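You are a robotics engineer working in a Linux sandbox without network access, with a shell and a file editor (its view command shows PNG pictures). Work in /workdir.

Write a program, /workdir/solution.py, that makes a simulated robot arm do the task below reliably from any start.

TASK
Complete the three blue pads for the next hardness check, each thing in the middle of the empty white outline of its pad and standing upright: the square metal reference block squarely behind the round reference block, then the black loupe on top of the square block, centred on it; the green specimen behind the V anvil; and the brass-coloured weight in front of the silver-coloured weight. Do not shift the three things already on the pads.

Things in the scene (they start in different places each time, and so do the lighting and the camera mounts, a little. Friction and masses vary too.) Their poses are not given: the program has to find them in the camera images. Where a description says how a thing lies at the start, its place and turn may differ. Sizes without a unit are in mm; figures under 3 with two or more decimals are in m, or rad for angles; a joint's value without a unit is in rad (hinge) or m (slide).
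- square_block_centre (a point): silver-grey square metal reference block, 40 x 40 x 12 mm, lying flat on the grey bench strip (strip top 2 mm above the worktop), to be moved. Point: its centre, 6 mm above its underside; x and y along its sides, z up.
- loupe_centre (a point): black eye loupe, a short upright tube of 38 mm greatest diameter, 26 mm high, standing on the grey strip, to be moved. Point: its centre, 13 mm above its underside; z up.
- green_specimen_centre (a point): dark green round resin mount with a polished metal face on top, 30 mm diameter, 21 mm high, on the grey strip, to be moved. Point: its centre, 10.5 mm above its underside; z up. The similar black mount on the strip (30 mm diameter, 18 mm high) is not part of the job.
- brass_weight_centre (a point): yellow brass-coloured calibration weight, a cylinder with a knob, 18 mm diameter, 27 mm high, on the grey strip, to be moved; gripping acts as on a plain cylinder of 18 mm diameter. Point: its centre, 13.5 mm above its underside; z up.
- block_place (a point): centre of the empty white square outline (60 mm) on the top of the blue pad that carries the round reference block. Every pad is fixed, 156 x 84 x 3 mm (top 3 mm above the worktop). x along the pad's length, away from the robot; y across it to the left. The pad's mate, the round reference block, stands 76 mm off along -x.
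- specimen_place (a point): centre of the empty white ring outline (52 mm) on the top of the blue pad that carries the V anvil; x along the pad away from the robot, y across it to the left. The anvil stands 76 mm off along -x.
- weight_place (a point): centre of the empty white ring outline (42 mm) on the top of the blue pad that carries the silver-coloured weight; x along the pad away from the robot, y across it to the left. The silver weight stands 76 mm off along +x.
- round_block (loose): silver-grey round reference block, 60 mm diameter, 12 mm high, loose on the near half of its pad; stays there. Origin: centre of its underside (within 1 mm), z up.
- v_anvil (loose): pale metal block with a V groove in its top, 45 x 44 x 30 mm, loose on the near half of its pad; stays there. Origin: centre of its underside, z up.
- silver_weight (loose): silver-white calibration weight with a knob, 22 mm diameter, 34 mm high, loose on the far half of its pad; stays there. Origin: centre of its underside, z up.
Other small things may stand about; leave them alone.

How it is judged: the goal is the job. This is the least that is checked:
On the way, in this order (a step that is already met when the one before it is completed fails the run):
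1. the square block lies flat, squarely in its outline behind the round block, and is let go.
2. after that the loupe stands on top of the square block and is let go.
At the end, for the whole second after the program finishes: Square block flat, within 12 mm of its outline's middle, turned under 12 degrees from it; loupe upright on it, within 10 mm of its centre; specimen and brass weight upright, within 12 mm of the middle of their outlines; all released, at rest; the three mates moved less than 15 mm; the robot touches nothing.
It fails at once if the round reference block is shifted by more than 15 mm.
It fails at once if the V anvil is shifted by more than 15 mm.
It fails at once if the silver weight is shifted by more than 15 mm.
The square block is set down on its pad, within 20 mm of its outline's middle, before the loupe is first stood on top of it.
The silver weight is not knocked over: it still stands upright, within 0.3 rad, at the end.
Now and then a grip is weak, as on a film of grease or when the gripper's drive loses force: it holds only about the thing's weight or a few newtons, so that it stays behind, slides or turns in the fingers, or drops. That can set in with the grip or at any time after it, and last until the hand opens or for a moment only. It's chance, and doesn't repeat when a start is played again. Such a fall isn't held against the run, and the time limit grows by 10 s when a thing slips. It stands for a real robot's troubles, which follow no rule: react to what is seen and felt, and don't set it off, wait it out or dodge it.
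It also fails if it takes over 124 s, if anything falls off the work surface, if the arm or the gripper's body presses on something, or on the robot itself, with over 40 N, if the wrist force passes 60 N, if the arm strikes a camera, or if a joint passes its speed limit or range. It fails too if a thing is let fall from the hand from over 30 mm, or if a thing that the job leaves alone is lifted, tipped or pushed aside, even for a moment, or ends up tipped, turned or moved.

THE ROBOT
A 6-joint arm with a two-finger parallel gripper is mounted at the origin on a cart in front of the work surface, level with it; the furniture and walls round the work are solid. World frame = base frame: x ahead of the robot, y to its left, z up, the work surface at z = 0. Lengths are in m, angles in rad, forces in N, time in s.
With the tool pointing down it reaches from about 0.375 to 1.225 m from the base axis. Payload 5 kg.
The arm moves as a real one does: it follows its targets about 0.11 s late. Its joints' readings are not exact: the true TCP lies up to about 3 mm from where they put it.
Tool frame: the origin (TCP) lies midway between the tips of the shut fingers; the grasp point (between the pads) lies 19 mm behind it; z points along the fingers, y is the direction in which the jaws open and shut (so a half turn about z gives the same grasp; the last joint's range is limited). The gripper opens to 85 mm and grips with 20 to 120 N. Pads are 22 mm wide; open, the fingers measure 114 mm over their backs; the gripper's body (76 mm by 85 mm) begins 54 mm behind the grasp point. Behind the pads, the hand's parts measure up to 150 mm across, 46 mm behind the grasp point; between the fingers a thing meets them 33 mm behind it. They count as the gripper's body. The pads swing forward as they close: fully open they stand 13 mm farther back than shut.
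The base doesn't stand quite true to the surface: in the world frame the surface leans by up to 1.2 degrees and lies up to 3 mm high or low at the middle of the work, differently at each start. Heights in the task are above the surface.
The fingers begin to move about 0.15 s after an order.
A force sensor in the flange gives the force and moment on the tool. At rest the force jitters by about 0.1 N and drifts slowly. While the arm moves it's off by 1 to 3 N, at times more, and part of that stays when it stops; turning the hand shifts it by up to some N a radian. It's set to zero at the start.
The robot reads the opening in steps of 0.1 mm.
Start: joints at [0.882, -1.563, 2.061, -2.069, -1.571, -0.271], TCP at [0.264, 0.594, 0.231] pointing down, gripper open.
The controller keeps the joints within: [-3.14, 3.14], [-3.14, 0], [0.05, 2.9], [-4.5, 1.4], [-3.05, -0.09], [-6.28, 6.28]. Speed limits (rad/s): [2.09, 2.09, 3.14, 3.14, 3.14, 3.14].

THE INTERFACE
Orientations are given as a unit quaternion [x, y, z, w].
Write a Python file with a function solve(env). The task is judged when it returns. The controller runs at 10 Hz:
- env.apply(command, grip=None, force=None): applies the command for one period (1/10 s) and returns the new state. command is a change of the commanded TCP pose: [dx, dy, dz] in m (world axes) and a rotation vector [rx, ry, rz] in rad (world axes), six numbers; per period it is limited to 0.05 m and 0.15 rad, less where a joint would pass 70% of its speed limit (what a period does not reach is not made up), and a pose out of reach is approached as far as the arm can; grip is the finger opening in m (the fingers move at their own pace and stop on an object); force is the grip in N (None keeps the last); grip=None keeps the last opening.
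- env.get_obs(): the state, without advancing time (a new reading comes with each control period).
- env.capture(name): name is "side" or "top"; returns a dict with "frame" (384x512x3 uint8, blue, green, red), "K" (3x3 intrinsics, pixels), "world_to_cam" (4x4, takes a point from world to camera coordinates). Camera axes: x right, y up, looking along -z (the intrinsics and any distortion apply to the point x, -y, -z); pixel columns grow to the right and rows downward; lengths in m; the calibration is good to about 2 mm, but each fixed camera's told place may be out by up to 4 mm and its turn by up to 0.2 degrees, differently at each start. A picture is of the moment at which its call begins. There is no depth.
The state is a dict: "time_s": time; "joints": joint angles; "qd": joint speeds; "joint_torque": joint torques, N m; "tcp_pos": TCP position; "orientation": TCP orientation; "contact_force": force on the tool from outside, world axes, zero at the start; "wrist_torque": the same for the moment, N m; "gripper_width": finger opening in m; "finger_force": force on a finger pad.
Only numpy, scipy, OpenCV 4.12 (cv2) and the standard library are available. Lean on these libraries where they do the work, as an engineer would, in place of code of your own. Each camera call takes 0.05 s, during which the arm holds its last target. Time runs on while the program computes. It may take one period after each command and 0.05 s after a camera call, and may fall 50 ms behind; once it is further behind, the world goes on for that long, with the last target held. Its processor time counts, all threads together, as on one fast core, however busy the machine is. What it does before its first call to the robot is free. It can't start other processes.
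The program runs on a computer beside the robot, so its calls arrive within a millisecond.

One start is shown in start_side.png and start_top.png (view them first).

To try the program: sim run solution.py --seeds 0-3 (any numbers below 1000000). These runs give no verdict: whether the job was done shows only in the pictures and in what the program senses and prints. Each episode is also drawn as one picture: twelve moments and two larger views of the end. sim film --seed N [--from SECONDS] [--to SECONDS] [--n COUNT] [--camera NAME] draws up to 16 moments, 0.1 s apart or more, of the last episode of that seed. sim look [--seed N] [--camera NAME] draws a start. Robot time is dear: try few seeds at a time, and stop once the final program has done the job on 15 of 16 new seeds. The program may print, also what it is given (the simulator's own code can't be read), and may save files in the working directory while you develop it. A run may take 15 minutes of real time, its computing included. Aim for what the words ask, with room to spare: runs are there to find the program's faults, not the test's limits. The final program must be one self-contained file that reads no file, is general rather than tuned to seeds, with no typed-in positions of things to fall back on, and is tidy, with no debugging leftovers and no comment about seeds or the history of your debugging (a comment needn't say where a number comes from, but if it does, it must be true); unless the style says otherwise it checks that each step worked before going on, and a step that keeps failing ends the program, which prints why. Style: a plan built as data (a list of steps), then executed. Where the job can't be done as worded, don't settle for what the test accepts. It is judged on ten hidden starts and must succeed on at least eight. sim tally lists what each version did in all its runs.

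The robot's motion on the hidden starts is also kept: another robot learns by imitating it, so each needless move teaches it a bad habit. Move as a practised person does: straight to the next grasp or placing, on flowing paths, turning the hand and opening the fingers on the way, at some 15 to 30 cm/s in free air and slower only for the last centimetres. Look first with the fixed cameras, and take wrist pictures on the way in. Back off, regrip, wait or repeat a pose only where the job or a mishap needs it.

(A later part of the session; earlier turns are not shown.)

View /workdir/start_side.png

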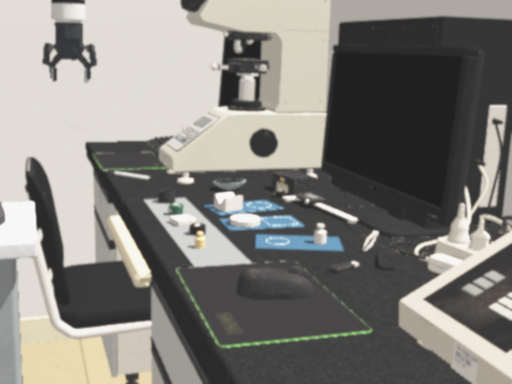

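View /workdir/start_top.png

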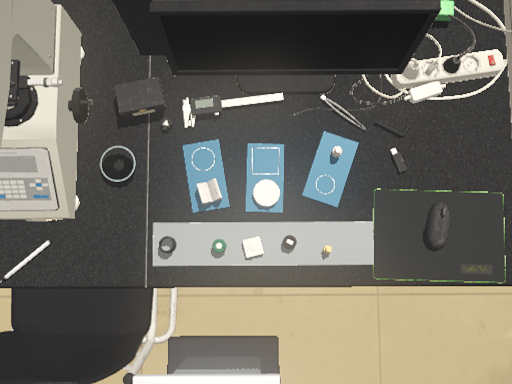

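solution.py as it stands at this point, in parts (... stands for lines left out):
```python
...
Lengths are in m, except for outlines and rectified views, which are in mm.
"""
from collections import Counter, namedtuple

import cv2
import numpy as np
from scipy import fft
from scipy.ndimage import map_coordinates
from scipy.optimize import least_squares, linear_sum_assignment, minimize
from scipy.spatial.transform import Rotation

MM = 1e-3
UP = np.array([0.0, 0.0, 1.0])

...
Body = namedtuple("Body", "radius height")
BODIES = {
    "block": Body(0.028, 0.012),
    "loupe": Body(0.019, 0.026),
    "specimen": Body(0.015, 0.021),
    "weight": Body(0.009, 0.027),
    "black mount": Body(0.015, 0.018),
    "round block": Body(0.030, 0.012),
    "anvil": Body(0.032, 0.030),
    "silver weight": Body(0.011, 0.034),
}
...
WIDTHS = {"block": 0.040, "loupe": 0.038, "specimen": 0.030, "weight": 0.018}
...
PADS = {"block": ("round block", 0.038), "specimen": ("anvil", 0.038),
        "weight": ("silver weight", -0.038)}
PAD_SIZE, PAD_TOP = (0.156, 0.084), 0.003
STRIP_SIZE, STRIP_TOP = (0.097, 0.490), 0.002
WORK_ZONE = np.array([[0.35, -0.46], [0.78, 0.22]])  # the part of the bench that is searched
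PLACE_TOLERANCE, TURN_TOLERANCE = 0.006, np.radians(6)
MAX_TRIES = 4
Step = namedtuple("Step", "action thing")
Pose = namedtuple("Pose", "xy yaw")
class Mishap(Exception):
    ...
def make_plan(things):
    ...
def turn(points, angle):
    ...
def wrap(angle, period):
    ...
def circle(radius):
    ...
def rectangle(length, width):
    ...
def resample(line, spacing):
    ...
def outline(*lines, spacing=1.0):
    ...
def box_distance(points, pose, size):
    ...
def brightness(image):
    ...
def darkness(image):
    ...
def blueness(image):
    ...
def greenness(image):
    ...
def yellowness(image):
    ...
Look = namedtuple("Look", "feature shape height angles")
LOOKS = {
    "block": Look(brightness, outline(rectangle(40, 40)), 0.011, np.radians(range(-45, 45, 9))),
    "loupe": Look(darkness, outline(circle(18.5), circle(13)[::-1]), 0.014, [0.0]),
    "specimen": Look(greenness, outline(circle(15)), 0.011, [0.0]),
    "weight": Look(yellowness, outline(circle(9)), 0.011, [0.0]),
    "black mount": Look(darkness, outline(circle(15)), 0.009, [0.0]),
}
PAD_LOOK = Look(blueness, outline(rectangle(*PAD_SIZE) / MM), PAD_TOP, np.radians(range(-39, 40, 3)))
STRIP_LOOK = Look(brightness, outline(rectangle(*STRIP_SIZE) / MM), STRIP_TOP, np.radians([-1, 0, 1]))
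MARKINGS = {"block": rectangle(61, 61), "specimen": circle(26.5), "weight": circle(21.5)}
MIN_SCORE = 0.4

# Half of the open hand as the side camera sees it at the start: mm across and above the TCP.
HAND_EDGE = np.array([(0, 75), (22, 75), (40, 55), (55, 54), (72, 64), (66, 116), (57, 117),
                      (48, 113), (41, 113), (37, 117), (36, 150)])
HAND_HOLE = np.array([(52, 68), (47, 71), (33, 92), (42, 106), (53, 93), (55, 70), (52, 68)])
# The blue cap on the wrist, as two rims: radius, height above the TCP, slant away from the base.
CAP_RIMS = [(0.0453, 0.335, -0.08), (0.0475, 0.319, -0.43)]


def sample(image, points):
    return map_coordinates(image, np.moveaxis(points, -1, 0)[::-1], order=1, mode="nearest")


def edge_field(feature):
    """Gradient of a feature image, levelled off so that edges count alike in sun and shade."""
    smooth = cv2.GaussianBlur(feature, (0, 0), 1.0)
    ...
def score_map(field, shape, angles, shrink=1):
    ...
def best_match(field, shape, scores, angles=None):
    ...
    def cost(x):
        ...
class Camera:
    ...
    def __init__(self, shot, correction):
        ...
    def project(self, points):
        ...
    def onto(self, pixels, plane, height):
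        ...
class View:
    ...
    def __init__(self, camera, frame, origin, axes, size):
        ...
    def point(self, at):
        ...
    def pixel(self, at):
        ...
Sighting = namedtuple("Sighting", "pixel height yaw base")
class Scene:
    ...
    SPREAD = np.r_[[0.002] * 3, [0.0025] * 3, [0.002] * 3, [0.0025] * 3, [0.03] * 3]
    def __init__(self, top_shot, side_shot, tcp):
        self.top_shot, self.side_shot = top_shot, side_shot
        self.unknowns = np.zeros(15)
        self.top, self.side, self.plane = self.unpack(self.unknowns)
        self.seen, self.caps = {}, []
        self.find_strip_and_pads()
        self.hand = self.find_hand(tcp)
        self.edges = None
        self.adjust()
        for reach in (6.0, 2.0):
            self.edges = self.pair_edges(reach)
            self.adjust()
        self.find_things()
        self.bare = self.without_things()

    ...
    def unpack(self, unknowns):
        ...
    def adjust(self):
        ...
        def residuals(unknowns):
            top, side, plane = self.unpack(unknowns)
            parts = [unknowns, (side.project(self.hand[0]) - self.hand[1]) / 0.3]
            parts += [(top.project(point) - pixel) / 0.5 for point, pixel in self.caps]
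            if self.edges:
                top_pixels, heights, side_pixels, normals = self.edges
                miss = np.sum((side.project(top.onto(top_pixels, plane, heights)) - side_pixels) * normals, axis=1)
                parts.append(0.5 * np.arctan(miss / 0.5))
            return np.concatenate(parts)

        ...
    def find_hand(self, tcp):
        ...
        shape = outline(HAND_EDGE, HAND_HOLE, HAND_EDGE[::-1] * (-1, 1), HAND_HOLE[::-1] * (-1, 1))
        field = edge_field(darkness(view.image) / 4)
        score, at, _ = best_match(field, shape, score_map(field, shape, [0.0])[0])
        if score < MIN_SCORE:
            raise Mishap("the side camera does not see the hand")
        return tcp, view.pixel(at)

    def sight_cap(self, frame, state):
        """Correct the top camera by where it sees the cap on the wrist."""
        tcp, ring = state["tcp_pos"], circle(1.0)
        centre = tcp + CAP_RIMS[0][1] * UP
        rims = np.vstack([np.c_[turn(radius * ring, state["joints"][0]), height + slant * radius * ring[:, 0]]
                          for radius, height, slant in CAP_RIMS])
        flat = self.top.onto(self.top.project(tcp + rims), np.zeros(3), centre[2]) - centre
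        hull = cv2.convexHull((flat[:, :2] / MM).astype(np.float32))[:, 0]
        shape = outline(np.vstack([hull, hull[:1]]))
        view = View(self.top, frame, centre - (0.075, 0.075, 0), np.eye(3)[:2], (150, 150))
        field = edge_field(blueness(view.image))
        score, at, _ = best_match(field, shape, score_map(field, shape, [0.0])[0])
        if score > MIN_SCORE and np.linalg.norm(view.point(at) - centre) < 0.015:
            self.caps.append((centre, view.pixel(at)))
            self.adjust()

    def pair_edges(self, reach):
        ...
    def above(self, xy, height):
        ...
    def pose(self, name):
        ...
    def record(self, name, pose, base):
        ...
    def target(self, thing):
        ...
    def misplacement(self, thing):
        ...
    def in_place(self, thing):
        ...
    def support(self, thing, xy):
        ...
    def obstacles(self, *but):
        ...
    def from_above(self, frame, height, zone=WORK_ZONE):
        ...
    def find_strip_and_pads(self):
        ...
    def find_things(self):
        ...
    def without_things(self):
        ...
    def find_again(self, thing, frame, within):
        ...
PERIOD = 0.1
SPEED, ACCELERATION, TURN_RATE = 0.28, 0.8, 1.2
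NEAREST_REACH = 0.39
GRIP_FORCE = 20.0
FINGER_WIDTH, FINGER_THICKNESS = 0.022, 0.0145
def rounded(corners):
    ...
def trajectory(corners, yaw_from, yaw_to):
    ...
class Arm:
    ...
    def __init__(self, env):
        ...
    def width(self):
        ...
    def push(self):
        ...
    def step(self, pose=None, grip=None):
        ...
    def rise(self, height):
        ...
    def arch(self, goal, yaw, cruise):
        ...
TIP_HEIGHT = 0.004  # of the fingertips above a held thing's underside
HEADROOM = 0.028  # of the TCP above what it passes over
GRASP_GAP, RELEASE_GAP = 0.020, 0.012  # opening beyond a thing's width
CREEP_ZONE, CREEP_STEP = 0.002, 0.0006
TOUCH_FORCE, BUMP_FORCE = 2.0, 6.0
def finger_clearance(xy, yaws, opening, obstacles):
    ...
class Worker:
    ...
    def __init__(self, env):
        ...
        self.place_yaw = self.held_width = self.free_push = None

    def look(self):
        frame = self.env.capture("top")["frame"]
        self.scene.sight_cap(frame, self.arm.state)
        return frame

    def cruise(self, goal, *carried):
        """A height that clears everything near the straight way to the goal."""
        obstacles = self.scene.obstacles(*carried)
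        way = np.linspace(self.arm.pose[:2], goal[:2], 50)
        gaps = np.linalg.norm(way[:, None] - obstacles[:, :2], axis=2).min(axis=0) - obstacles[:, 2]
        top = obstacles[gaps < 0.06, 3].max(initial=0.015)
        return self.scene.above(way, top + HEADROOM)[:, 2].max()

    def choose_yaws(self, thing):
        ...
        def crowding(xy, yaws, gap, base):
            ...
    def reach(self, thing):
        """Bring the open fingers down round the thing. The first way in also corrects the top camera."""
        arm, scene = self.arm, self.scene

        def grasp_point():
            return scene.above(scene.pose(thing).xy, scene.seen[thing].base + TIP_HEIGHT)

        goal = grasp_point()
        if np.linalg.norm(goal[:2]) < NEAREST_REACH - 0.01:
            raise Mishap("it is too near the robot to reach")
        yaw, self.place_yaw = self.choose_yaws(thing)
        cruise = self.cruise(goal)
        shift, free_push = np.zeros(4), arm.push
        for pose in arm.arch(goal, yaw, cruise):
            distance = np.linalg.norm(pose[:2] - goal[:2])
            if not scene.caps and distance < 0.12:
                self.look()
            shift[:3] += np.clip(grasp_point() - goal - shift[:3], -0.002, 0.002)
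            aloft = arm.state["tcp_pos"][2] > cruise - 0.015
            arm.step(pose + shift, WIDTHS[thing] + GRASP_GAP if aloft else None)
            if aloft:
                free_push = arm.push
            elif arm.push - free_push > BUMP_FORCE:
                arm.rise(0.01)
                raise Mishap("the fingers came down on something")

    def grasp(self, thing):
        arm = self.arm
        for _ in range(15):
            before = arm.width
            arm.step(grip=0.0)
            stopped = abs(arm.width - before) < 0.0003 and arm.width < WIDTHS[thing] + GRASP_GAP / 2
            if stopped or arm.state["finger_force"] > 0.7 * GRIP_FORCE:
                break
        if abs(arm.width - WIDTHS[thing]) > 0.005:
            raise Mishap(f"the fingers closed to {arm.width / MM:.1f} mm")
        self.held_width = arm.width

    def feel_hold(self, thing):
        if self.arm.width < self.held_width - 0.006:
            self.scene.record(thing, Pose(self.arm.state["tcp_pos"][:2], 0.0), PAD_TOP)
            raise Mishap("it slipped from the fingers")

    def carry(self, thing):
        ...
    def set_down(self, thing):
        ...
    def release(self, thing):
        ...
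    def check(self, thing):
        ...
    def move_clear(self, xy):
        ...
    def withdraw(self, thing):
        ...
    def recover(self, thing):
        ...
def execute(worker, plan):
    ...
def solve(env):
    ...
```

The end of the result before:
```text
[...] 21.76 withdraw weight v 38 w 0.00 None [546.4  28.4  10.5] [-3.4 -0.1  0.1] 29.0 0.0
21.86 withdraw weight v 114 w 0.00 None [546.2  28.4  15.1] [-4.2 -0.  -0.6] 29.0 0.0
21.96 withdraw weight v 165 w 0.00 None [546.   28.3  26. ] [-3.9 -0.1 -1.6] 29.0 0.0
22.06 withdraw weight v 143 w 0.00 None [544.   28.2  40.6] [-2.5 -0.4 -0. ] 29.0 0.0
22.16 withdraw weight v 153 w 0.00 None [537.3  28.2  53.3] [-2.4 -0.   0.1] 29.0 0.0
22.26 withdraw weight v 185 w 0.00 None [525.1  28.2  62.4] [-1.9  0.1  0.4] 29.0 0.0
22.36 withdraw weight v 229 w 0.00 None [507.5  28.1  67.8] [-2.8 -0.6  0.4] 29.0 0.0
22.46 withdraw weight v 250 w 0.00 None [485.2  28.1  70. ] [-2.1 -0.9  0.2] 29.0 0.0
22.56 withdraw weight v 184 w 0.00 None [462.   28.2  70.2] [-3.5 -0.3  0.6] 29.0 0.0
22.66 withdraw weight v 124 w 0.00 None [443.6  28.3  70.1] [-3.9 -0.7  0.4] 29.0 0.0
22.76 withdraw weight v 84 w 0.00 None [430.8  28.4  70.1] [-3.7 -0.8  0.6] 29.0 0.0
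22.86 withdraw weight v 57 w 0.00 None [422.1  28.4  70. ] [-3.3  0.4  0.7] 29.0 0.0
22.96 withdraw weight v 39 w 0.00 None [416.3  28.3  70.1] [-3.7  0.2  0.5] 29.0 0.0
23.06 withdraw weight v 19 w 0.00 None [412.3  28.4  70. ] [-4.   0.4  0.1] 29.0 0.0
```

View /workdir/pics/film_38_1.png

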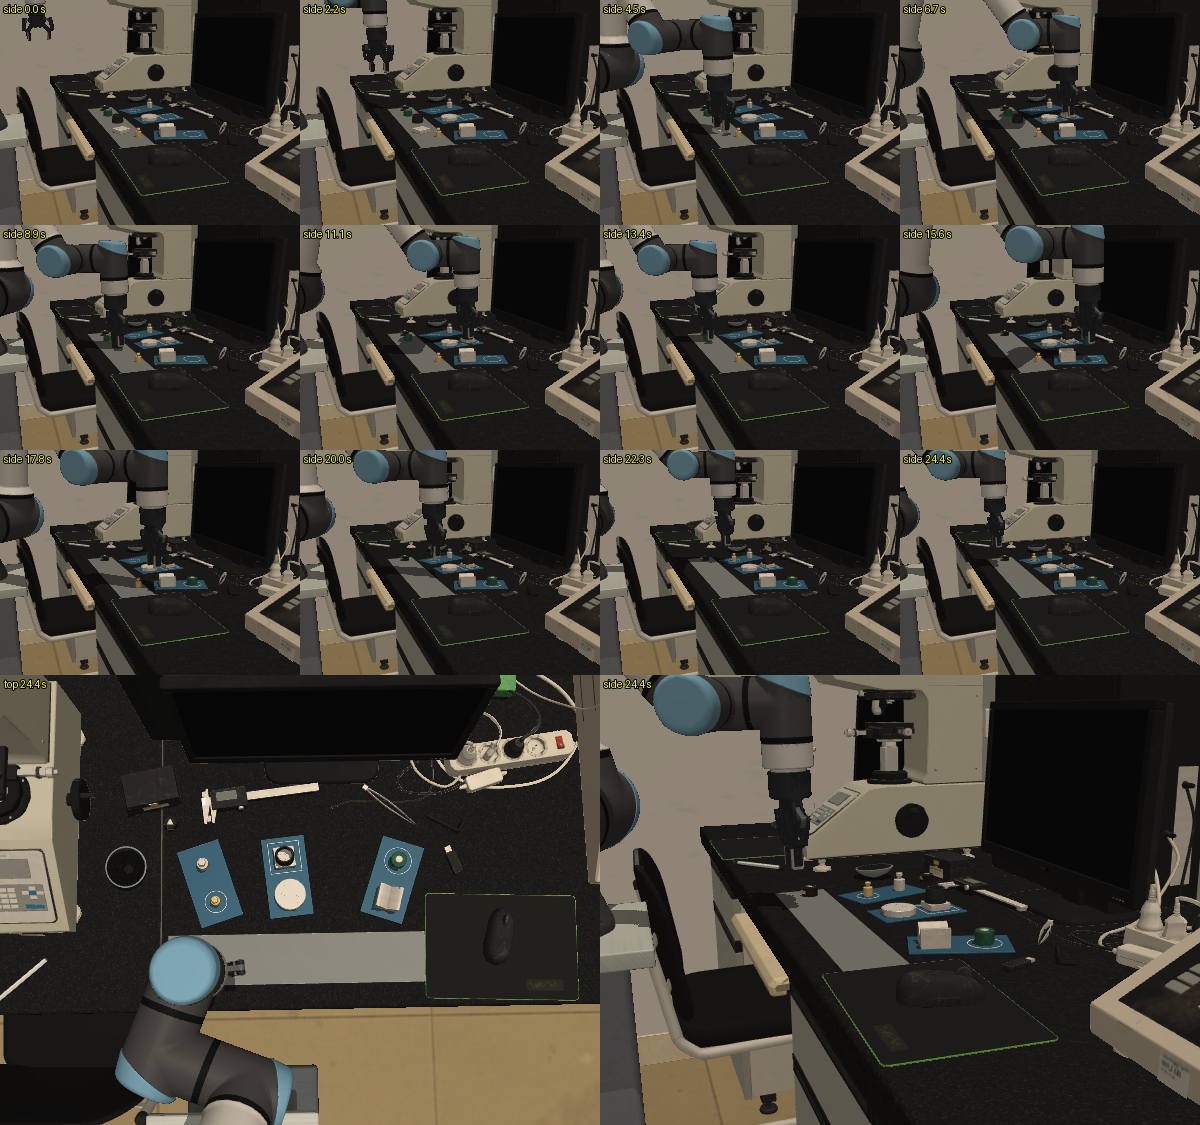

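```bash
cd /workdir; cat > probe.py <<'E'
import numpy as np
exec(open('/workdir/dev.py').read())
r0=S.Worker.reach
def reach(self,t):
    S.TIP_HEIGHT=.004+dict(block=.004,loupe=.014,specimen=.011,weight=.016)[t]; r0(self,t); S.TIP_HEIGHT=.004
S.Worker.reach=reach
def after(w,W):
    for t in S.WIDTHS: print(t,'peak',max(o['contact_force'][2] for g,c,_,o in w.log if g[1]==t and g[0] in('carry','set_down','release')).round(1))
    a,s=W.arm,W.scene; m=s.pose('black mount').xy;out=[]
    for y in(.07,-.32):
        xy=np.array([.44,y])
        if np.linalg.norm(xy-m)<.05: xy[1]=m[1]-np.sign(y)*.06
        g=s.above(xy,.002+.005)
        for p in a.arch(g,a.pose[3],.07): a.step(p,0.02 if p[2]>.05 else None)
        a.step();f=a.push
        while a.push-f<2 and a.pose[2]>g[2]-.012: a.rise(-.0003)
        out.append((a.state['tcp_pos'][2]-g[2]+.005)*1e3); a.rise(.002)
    print('true strip - estimate',np.round(out,1),'strip',(s.pose('strip').xy*1e3).round(1),'lean',np.degrees(s.plane[:2]).round(2))
def solve(env): run(env,after=after)
E
sim run probe.py --seeds 2-5
```

```text
seed 2: stopped at 19.09 s: the program stopped with an error, or used up its computing time (19.09 s, 0.14 s of it while the program computed)
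  peaks (forces smoothed over 0.04 s; joint_speed as a share of its limit): {'wrist_N': 26.57, 'joint_speed': 0.31}
  printed:
    Traceback (most recent call last):
      File "/workdir/probe.py", line 19, in solve
        def solve(env): run(env,after=after)
                        ~~~^^^^^^^^^^^^^^^^^
      File "<string>", line 24, in run
      File "/workdir/probe.py", line 8, in after
        for t in S.WIDTHS: print(t,'peak',max(o['contact_force'][2] for g,c,_,o in w.log if g[1]==t and g[0] in('carry','set_down','release')).round(1))
                                          ~~~^^^^^^^^^^^^^^^^^^^^^^^^^^^^^^^^^^^^^^^^^^^^^^^^^^^^^^^^^^^^^^^^^^^^^^^^^^^^^^^^^^^^^^^^^^^^^^^^^
    ValueError: max() iterable argument is empty
      down block w 38.7 dz 2.7 F 26.0 t 5.2
    block placed, 0.5 mm off its place, turned 0.5 degrees
    grasp loupe failed: the fingers closed to 30.7 mm
    grasp loupe failed: the fingers closed to 30.7 mm
    grasp loupe failed: the fingers closed to 30.7 mm
    grasp loupe failed: the fingers closed to 30.7 mm
    Stopped: the loupe failed 4 times
    block peak 25.0
    loupe peak 3.5
    /workdir/logs/1799219603_2501.pkl
seed 3: stopped at 16.93 s: the program stopped with an error, or used up its computing time (16.93 s, 0.13 s of it while the program computed)
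  peaks (forces smoothed over 0.04 s; joint_speed as a share of its limit): {'wrist_N': 10.18, 'joint_speed': 0.35}
  printed:
    Traceback (most recent call last):
      File "/workdir/probe.py", line 19, in solve
        def solve(env): run(env,after=after)
                        ~~~^^^^^^^^^^^^^^^^^
      File "<string>", line 24, in run
      File "/workdir/probe.py", line 8, in after
        for t in S.WIDTHS: print(t,'peak',max(o['contact_force'][2] for g,c,_,o in w.log if g[1]==t and g[0] in('carry','set_down','release')).round(1))
                                          ~~~^^^^^^^^^^^^^^^^^^^^^^^^^^^^^^^^^^^^^^^^^^^^^^^^^^^^^^^^^^^^^^^^^^^^^^^^^^^^^^^^^^^^^^^^^^^^^^^^^
    ValueError: max() iterable argument is empty
    grasp block failed: the fingers closed to 0.0 mm
    grasp block failed: the fingers closed to 0.0 mm
    grasp block failed: the fingers closed to 0.0 mm
    grasp block failed: the fingers closed to 0.0 mm
    Stopped: the block failed 4 times
    /workdir/logs/1799219582_2502.pkl
seed 4: stopped at 19.07 s: the program stopped with an error, or used up its computing time (19.07 s, 0.23 s of it while the program computed)
  peaks (forces smoothed over 0.04 s; joint_speed as a share of its limit): {'wrist_N': 31.22, 'joint_speed': 0.32}
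  printed:
    Traceback (most recent call last):
      File "/workdir/probe.py", line 19, in solve
        def solve(env): run(env,after=after)
                        ~~~^^^^^^^^^^^^^^^^^
      File "<string>", line 24, in run
      File "/workdir/probe.py", line 8, in after
        for t in S.WIDTHS: print(t,'peak',max(o['contact_force'][2] for g,c,_,o in w.log if g[1]==t and g[0] in('carry','set_down','release')).round(1))
                                          ~~~^^^^^^^^^^^^^^^^^^^^^^^^^^^^^^^^^^^^^^^^^^^^^^^^^^^^^^^^^^^^^^^^^^^^^^^^^^^^^^^^^^^^^^^^^^^^^^^^^
    ValueError: max() iterable argument is empty
      down block w 39.2 dz 3.2 F 31.7 t 5.7
    block placed, 0.9 mm off its place, turned 0.3 degrees
    grasp loupe failed: the fingers closed to 32.3 mm
    grasp loupe failed: the fingers closed to 32.1 mm
    grasp loupe failed: the fingers closed to 32.1 mm
    grasp loupe failed: the fingers closed to 32.1 mm
    Stopped: the loupe failed 4 times
    block peak 30.6
    loupe peak 3.0
    /workdir/logs/1799219604_2507.pkl
seed 5: stopped at 19.74 s: the program stopped with an error, or used up its computing time (19.74 s, 0.19 s of it while the program computed)
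  peaks (forces smoothed over 0.04 s; joint_speed as a share of its limit): {'wrist_N': 13.82, 'joint_speed': 0.3}
  printed:
    Traceback (most recent call last):
      File "/workdir/probe.py", line 19, in solve
        def solve(env): run(env,after=after)
                        ~~~^^^^^^^^^^^^^^^^^
      File "<string>", line 24, in run
      File "/workdir/probe.py", line 8, in after
        for t in S.WIDTHS: print(t,'peak',max(o['contact_force'][2] for g,c,_,o in w.log if g[1]==t and g[0] in('carry','set_down','release')).round(1))
                                          ~~~^^^^^^^^^^^^^^^^^^^^^^^^^^^^^^^^^^^^^^^^^^^^^^^^^^^^^^^^^^^^^^^^^^^^^^^^^^^^^^^^^^^^^^^^^^^^^^^^^
    ValueError: max() iterable argument is empty
      down block w 39.0 dz 2.3 F 13.8 t 6.2
    block placed, 1.2 mm off its place, turned 0.2 degrees
    grasp loupe failed: the fingers closed to 31.4 mm
    grasp loupe failed: the fingers closed to 31.1 mm
    grasp loupe failed: the fingers closed to 31.1 mm
    grasp loupe failed: the fingers closed to 31.1 mm
    Stopped: the loupe failed 4 times
    block peak 13.5
    loupe peak 3.3
    /workdir/logs/1799219600_2506.pkl
seed 2 drawn, picture: /workdir/pics/film_42_2.png
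seed 3 drawn, picture: /workdir/pics/film_42_3.png
seed 4 drawn, picture: /workdir/pics/film_42_4.png
seed 5 drawn, picture: /workdir/pics/film_42_5.png
4 run
```

```bash
cd /workdir; mkdir -p gt; cat > probe2.py <<'E'
import numpy as np
exec(open('/workdir/dev.py').read())
def solve(env):
    w=Wrap(env);W=S.Worker(w);a,s=W.arm,W.scene;ob=s.obstacles();T=[]
    for lo,hi in((.0,.1),(-.34,-.22)):
        c=np.array([(x,y) for x in np.arange(.41,.47,.01) for y in np.arange(lo,hi,.005)])
        xy=c[(np.linalg.norm(c[:,None]-ob[:,:2],axis=2)-ob[:,2]).min(1).argmax()]
        g=s.above(xy,.002+.006);n=0
        for p in a.arch(g,0.0,.07):
            if n<2 and np.linalg.norm(p[:2]-xy)<(.16,.10)[n]: w.capture(('side','top')[n]);n+=1
            a.step(p,0.0)
        a.step();f=a.push
        while a.push-f<2 and a.pose[2]>g[2]-.014: a.rise(-.0003)
        T.append(a.state['tcp_pos']+[0,0,(a.push-f)/7e4]);a.rise(.002);a.step();w.capture('side');a.step();w.capture('top')
        print('true - est %.1f'%((T[-1][2]-g[2]+.006)*1e3))
    pickle.dump((w.shots,T),open('/workdir/gt/%d_%d.pkl'%(time.time(),os.getpid()),'wb'))
E
sim run probe2.py --seeds 2-9 | grep -v drawn
```

```text
seed 2: ran (13.02 s, 0.22 s of it while the program computed)
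  peaks (forces smoothed over 0.04 s; joint_speed as a share of its limit): {'wrist_N': 10.53, 'joint_speed': 0.3}
  printed:
    true - est -0.1
    true - est -0.6
seed 3: ran (14.53 s, 0.13 s of it while the program computed)
  peaks (forces smoothed over 0.04 s; joint_speed as a share of its limit): {'wrist_N': 6.43, 'joint_speed': 0.28}
  printed:
    true - est -2.9
    true - est -3.8
seed 4: ran (11.33 s, 0.23 s of it while the program computed)
  peaks (forces smoothed over 0.04 s; joint_speed as a share of its limit): {'wrist_N': 21.66, 'joint_speed': 0.33}
  printed:
    true - est 2.1
    true - est 1.3
seed 5: ran (13.33 s, 0.13 s of it while the program computed)
  peaks (forces smoothed over 0.04 s; joint_speed as a share of its limit): {'wrist_N': 14.25, 'joint_speed': 0.3}
  printed:
    true - est -0.5
    true - est -1.2
seed 6: ran (13.65 s, 0.25 s of it while the program computed)
  peaks (forces smoothed over 0.04 s; joint_speed as a share of its limit): {'wrist_N': 9.72, 'joint_speed': 0.32}
  printed:
    true - est -2.0
    true - est -2.3
seed 7: ran (13.9 s, 0.3 s of it while the program computed)
  peaks (forces smoothed over 0.04 s; joint_speed as a share of its limit): {'wrist_N': 16.87, 'joint_speed': 0.28}
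  printed:
    true - est -1.1
    true - est -2.1
seed 8: ran (13.28 s, 0.18 s of it while the program computed)
  peaks (forces smoothed over 0.04 s; joint_speed as a share of its limit): {'wrist_N': 14.41, 'joint_speed': 0.33}
  printed:
    true - est -0.7
    true - est -1.6
seed 9: ran (11.69 s, 0.19 s of it while the program computed)
  peaks (forces smoothed over 0.04 s; joint_speed as a share of its limit): {'wrist_N': 10.7, 'joint_speed': 0.31}
  printed:
    true - est 1.3
    true - est 1.3
8 run
```

```bash
cd /workdir; cat > v5.py <<'E'
import pickle,glob,cv2,numpy as np
import solution as S
np.set_printoptions(precision=1,suppress=True,linewidth=220)
t=[]
for f in sorted(glob.glob('gt/*')):
    sh,T=pickle.load(open(f,'rb'));s=S.Scene(sh[0][2],sh[1][2],sh[0][3]['tcp_pos']);row=[];r=[]
    for _,n,c,o in sh[2:]:
        if n!='side':continue
        tcp=o['tcp_pos'];ac=np.cross(tcp-s.side.eye,S.UP);ac/=np.linalg.norm(ac)
        fr=np.cross(ac,S.UP)*.035
        v=S.View(s.side,c['frame'],tcp+fr-.06*ac+.12*S.UP,[ac,S.UP],(120,170));row.append(v.image[::-1])
        p=S.brightness(v.image)[:,35:85].mean(1);g=np.convolve(p,[1,1,1,0,-1,-1,-1],'same')
        def pk(g,a,b):
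            k=a+g[a:b].argmax();return 120+k+.5*(g[k-1]-g[k+1])/(g[k-1]-2*g[k]+g[k+1])
        r.append((pk(g,40,70),pk(-g,90,125)))
    t.append(np.vstack(row));print(np.array([x[2]-s.above(x[:2],.002)[2] for x in T])*1e3,np.array(r).T.ravel())
cv2.imwrite('h.png',cv2.resize(np.hstack(t),None,fx=1.6,fy=1.6))
E
python3 v5.py
```

View /workdir/h.png

```text
[2.1 1.3] [172.3 172.5 172.1 172.6 222.  220.9 220.9 220.3]
[-2.9 -3.8] [173.2 174.6 174.3 175.7 223.6 223.7 223.6 224.1]
[-0.5 -1.2] [173.  173.9 173.7 174.6 223.5 223.  223.1 223. ]
[-0.1 -0.6] [173.5 173.9 173.3 174.  223.9 223.  222.5 221.8]
[-2.  -2.3] [173.3 174.6 174.1 175.3 223.6 223.3 223.5 223.7]
[-1.1 -2.1] [173.1 174.4 174.1 175.4 223.8 223.5 223.3 223.4]
[1.3 1.3] [172.9 172.8 172.1 172.6 222.7 221.2 221.2 220.5]
[-0.8 -1.6] [173.6 174.1 174.2 175.2 223.3 222.4 223.1 223. ]
[ WARN:0@2.420] global loadsave.cpp:1063 imwrite_ Unsupported depth image for selected encoder is fallbacked to CV_8U.
```

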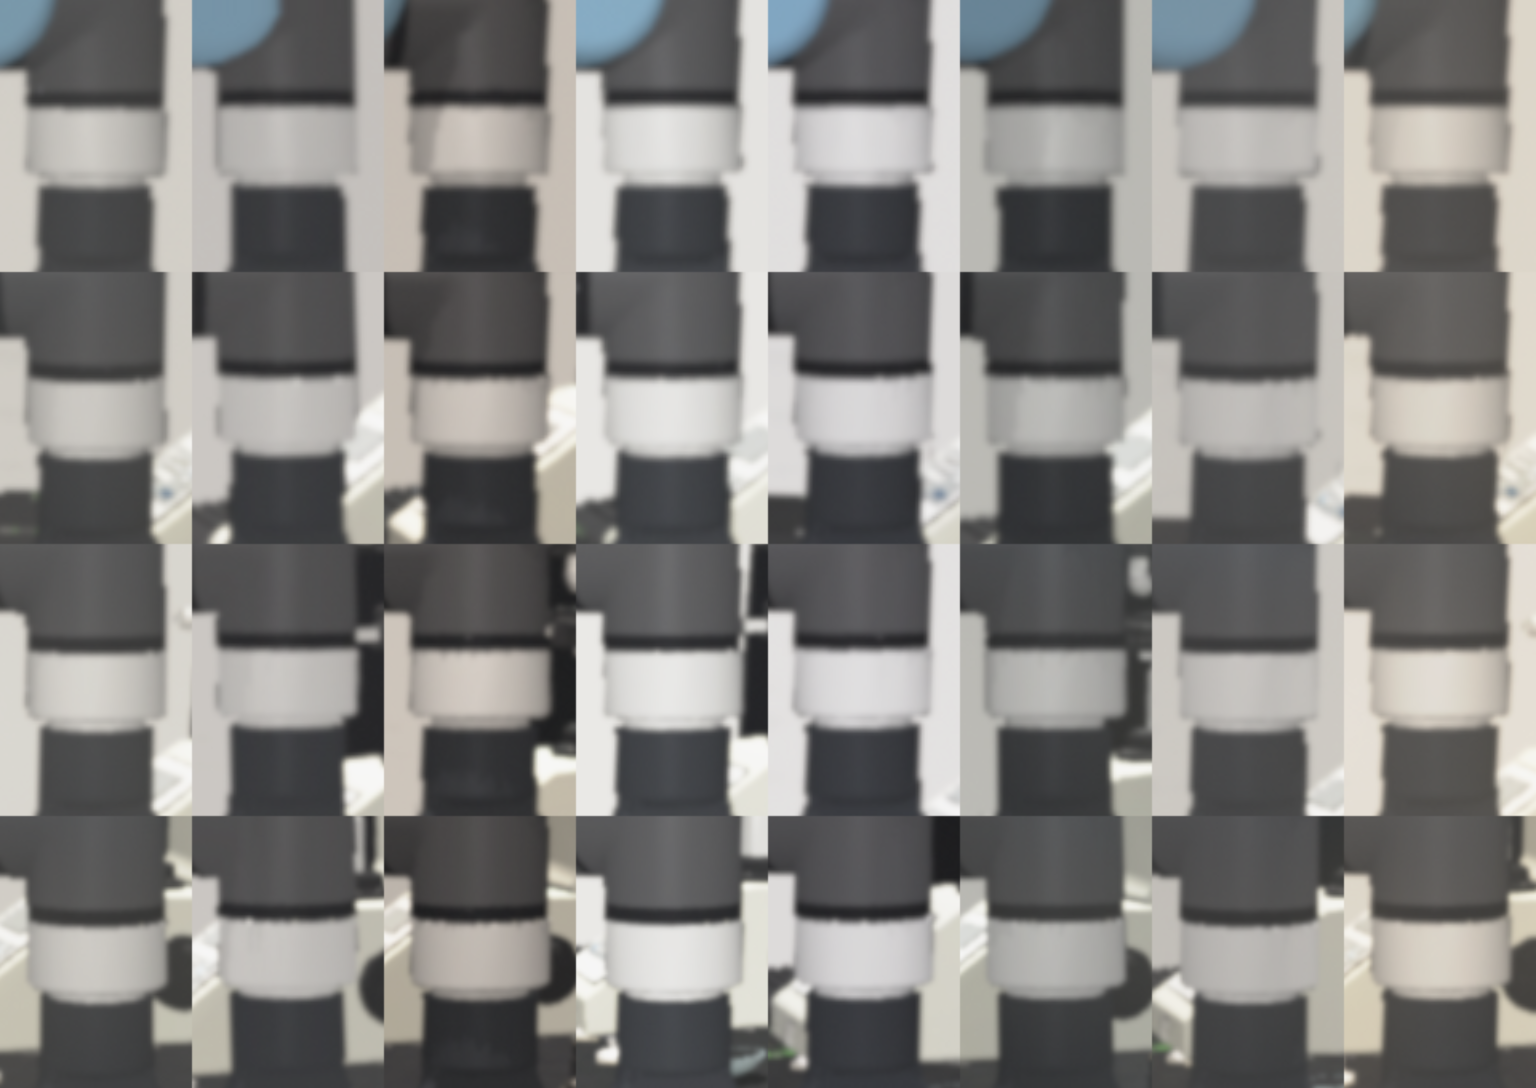

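```bash
cd /workdir; python3 - <<'E'
s=open('solution.py').read()
s=s.replace('''CAP_RIMS = [(0.0453, 0.335, -0.08), (0.0475, 0.319, -0.43)]
''','''CAP_RIMS = [(0.0453, 0.335, -0.08), (0.0475, 0.319, -0.43)]
# The white band above the gripper: radius, height of its middle above the TCP, half its width in mm.
BAND_RADIUS, BAND_HEIGHT, BAND_HALF = 0.038, 0.198, 24.7
''')
s=s.replace("self.seen, self.caps = {}, []","self.seen, self.caps, self.bands = {}, [], []")
s=s.replace("self.hand[1]) / 0.3]","self.hand[1]) / HS]")
s=s.replace("pixel) / 0.5 for point, pixel in self.caps]\n","pixel) / CS for point, pixel in self.caps]\n            parts += [(side.project(point) - pixel)[1:] / BS for point, pixel in self.bands]\n")
s=s.replace("MIN_SCORE = 0.4","MIN_SCORE = 0.4\nHS, CS, BS = 0.3, 0.5, 0.2")
s=s.replace('''    def sight_cap(''','''    def sight_band(self, frame, state):
        """Correct the side camera by how high it sees the white band on the wrist."""
        across = np.cross(state["tcp_pos"] - self.side.eye, UP)
        across /= np.linalg.norm(across)
        middle = state["tcp_pos"] + BAND_HEIGHT * UP + BAND_RADIUS * np.cross(across, UP)
        view = View(self.side, frame, middle - 0.02 * across - 0.04 * UP, [across, UP], (41, 81))
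        profile = brightness(view.image).mean(axis=1)
        rise, rows = np.gradient(gaussian_filter1d(profile, 1.5)), np.arange(len(profile))
        tried = 40 + np.arange(-10, 10, 0.1)
        contrast = np.interp(tried - BAND_HALF, rows, rise) - np.interp(tried + BAND_HALF, rows, rise)
        if contrast.max() > 5.0:
            weights = np.maximum(contrast - contrast.max() / 2, 0)
            self.bands.append((middle, view.pixel(np.array([20, np.average(tried, weights=weights)]))))
            self.adjust()

    def sight_cap(''')
s=s.replace("import map_coordinates","import gaussian_filter1d, map_coordinates")
open('solution.py','w').write(s)
E
cat > v6.py <<'E'
import pickle,glob,cv2,numpy as np,time
import solution as S
np.set_printoptions(precision=1,suppress=True,linewidth=220)
G=[pickle.load(open(f,'rb')) for f in sorted(glob.glob('gt/*'))]
for S.HS,S.CS,S.BS in[(.3,.5,.2),(.6,.4,.15),(1,.3,.1)]:
  for use in[(2,3),(6,7),(2,3,4,5,6,7,8,9)]:
    R=[];tt=[]
    for sh,T in G:
        s=S.Scene(sh[0][2],sh[1][2],sh[0][3]['tcp_pos'])
        for i in use:
            _,n,c,o=sh[i];t=time.process_time();(s.sight_band if n=='side' else s.sight_cap)(c['frame'],o);tt.append(time.process_time()-t)
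        R.append([(x[2]-s.above(x[:2],.002)[2])*1e3 for x in T]+list(s.pose('strip').xy*1e3)+[len(s.caps),len(s.bands)])
    R=np.array(R);print(S.HS,use,R.mean(0),R.std(0),R[:,0],R[:,1],'%.3f'%max(tt))
E
OMP_NUM_THREADS=1 python3 v6.py
```

```text
0.3 (2, 3) [   0.1   -0.8  435.6 -124.7    1.     1. ] [0.9 1.  0.6 1.  0.  0. ] [ 1.9 -1.5  0.3  0.1 -0.8  0.1  0.3  0.1] [ 0.9 -2.6 -0.5 -0.6 -1.2 -1.4  0.2 -0.9] 0.081
0.3 (6, 7) [  -0.4   -1.1  435.2 -126.     1.     1. ] [0.6 0.5 0.6 1.3 0.  0. ] [ 0.4 -0.9  0.1 -1.2 -0.8 -0.1 -1.2  0.3] [-0.7 -1.7 -0.6 -1.9 -1.1 -1.1 -1.5 -0.5] 0.058
0.3 (2, 3, 4, 5, 6, 7, 8, 9) [   0.1   -0.7  435.5 -125.7    4.     4. ] [0.6 0.6 0.6 0.8 0.  0. ] [ 1.  -0.5  0.3 -0.3 -0.1  0.6 -0.8  0.7] [-0.4 -1.1 -0.3 -1.7 -0.3 -0.5 -1.4  0. ] 0.070
0.6 (2, 3) [   0.    -0.8  435.9 -124.7    1.     1. ] [0.9 1.  0.7 1.  0.  0. ] [ 1.9 -1.5  0.3  0.2 -0.9 -0.   0.1  0.1] [ 0.9 -2.6 -0.4 -0.6 -1.4 -1.5  0.2 -0.9] 0.072
0.6 (6, 7) [  -0.5   -1.2  435.5 -126.1    1.     1. ] [0.7 0.5 0.9 1.3 0.  0. ] [ 0.2 -0.8  0.1 -1.3 -0.8 -0.1 -1.5  0.5] [-0.7 -1.7 -0.6 -1.9 -1.2 -1.1 -1.6 -0.5] 0.047
0.6 (2, 3, 4, 5, 6, 7, 8, 9) [   0.    -0.8  435.7 -125.7    4.     4. ] [0.6 0.6 0.6 0.8 0.  0. ] [ 0.9 -0.6  0.3 -0.2 -0.3  0.4 -1.   0.5] [-0.5 -1.1 -0.3 -1.8 -0.5 -0.5 -1.6 -0. ] 0.079
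1 (2, 3) [  -0.1   -0.9  436.1 -124.8    1.     1. ] [1.  1.1 0.8 1.  0.  0. ] [ 1.9 -1.8  0.5  0.1 -1.1 -0.3  0.1 -0.1] [ 0.9 -2.7 -0.4 -0.6 -1.5 -1.7  0.2 -1. ] 0.060
1 (6, 7) [  -0.5   -1.2  435.8 -126.1    1.     1. ] [0.7 0.5 1.2 1.3 0.  0. ] [ 0.2 -0.9  0.2 -1.3 -1.  -0.1 -1.7  0.3] [-0.7 -1.8 -0.5 -1.9 -1.3 -1.2 -1.7 -0.6] 0.048
1 (2, 3, 4, 5, 6, 7, 8, 9) [  -0.    -0.8  435.7 -125.8    4.     4. ] [0.6 0.6 0.6 0.8 0.  0. ] [ 0.9 -0.6  0.3 -0.  -0.5  0.5 -1.   0.1] [-0.6 -0.9 -0.3 -1.7 -0.5 -0.3 -1.8 -0.2] 0.052
```

```bash
cd /workdir; python3 - <<'E'
s=open('solution.py').read()
s=s.replace("\nHS, CS, BS = 0.3, 0.5, 0.2","").replace("/ HS]","/ 0.4]").replace("/ CS for","/ 0.4 for").replace("/ BS for","/ 0.2 for").replace("0.038, 0.198, 24.7","0.038, 0.1975, 24.7")
s=s.replace('''            if not scene.caps and distance < 0.12:
                self.look()
''','''            if sightings and distance < 0.06 + 0.05 * len(sightings):
                sightings.pop()()
''').replace('''        shift, free_push = np.zeros(4), arm.push
''','''        shift, free_push = np.zeros(4), arm.push
        sightings = [] if scene.caps else [self.look, self.look_from_side]
''').replace('''    def cruise(''','''    def look_from_side(self):
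        self.scene.sight_band(self.env.capture("side")["frame"], self.arm.state)

    def cruise(''').replace("corrects the top camera.","corrects the cameras.")
s=s.replace("if abs(arm.width - WIDTHS[thing]) > 0.005:","if not 0.75 * WIDTHS[thing] < arm.width < WIDTHS[thing] + 0.004:")
s=s.replace("self.arm.width < self.held_width - 0.006","self.arm.width < 0.6 * WIDTHS[thing]")
open('solution.py','w').write(s)
s=open('probe.py').read()
s=s[:s.index("    a,s=W.arm")]+"def solve(env): run(env,after=after)\n"
s=s.replace("max(o['contact_force'][2] for g,c,_,o in w.log if g[1]==t and g[0] in('carry','set_down','release')).round(1)","np.round([np.linalg.norm(o['contact_force']) for g,c,_,o in w.log if g[1]==t and g[0] in('carry','set_down','release')][-7:])")
open('probe.py','w').write(s)
E
sim run probe.py --seeds 2-4 | grep -v drawn
```

```text
seed 2: stopped at 10.15 s: the force at the wrist passed 60 N (10.15 s, 0.1 s of it while the program computed)
  peaks (forces smoothed over 0.04 s; joint_speed as a share of its limit): {'wrist_N': 64.15, 'joint_speed': 0.31}
  printed:
      down block w 39.0 dz 2.8 F 28.6 t 5.2
    block placed, 0.4 mm off its place, turned 0.5 degrees
    /workdir/logs/1799219906_2774.pkl
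seed 3: ran (18.6 s, 0.15 s of it while the program computed)
  peaks (forces smoothed over 0.04 s; joint_speed as a share of its limit): {'wrist_N': 29.57, 'joint_speed': 0.34}
  printed:
    grasp block failed: the fingers closed to 26.2 mm
    carry block failed: it slipped from the fingers
    carry block failed: it slipped from the fingers
    carry block failed: it slipped from the fingers
    Stopped: the block failed 4 times
    block peak [ 3.  2.  3.  2.  2.  2. 15.]
    loupe peak []
    specimen peak []
    weight peak []
    /workdir/logs/1799219927_2775.pkl
seed 4: stopped at 10.37 s: the force at the wrist passed 60 N (10.37 s, 0.23 s of it while the program computed)
  peaks (forces smoothed over 0.04 s; joint_speed as a share of its limit): {'wrist_N': 60.71, 'joint_speed': 0.32}
  printed:
      down block w 39.2 dz 3.1 F 30.9 t 5.7
    block placed, 0.9 mm off its place, turned 0.2 degrees
    /workdir/logs/1799219908_2779.pkl
3 run
```

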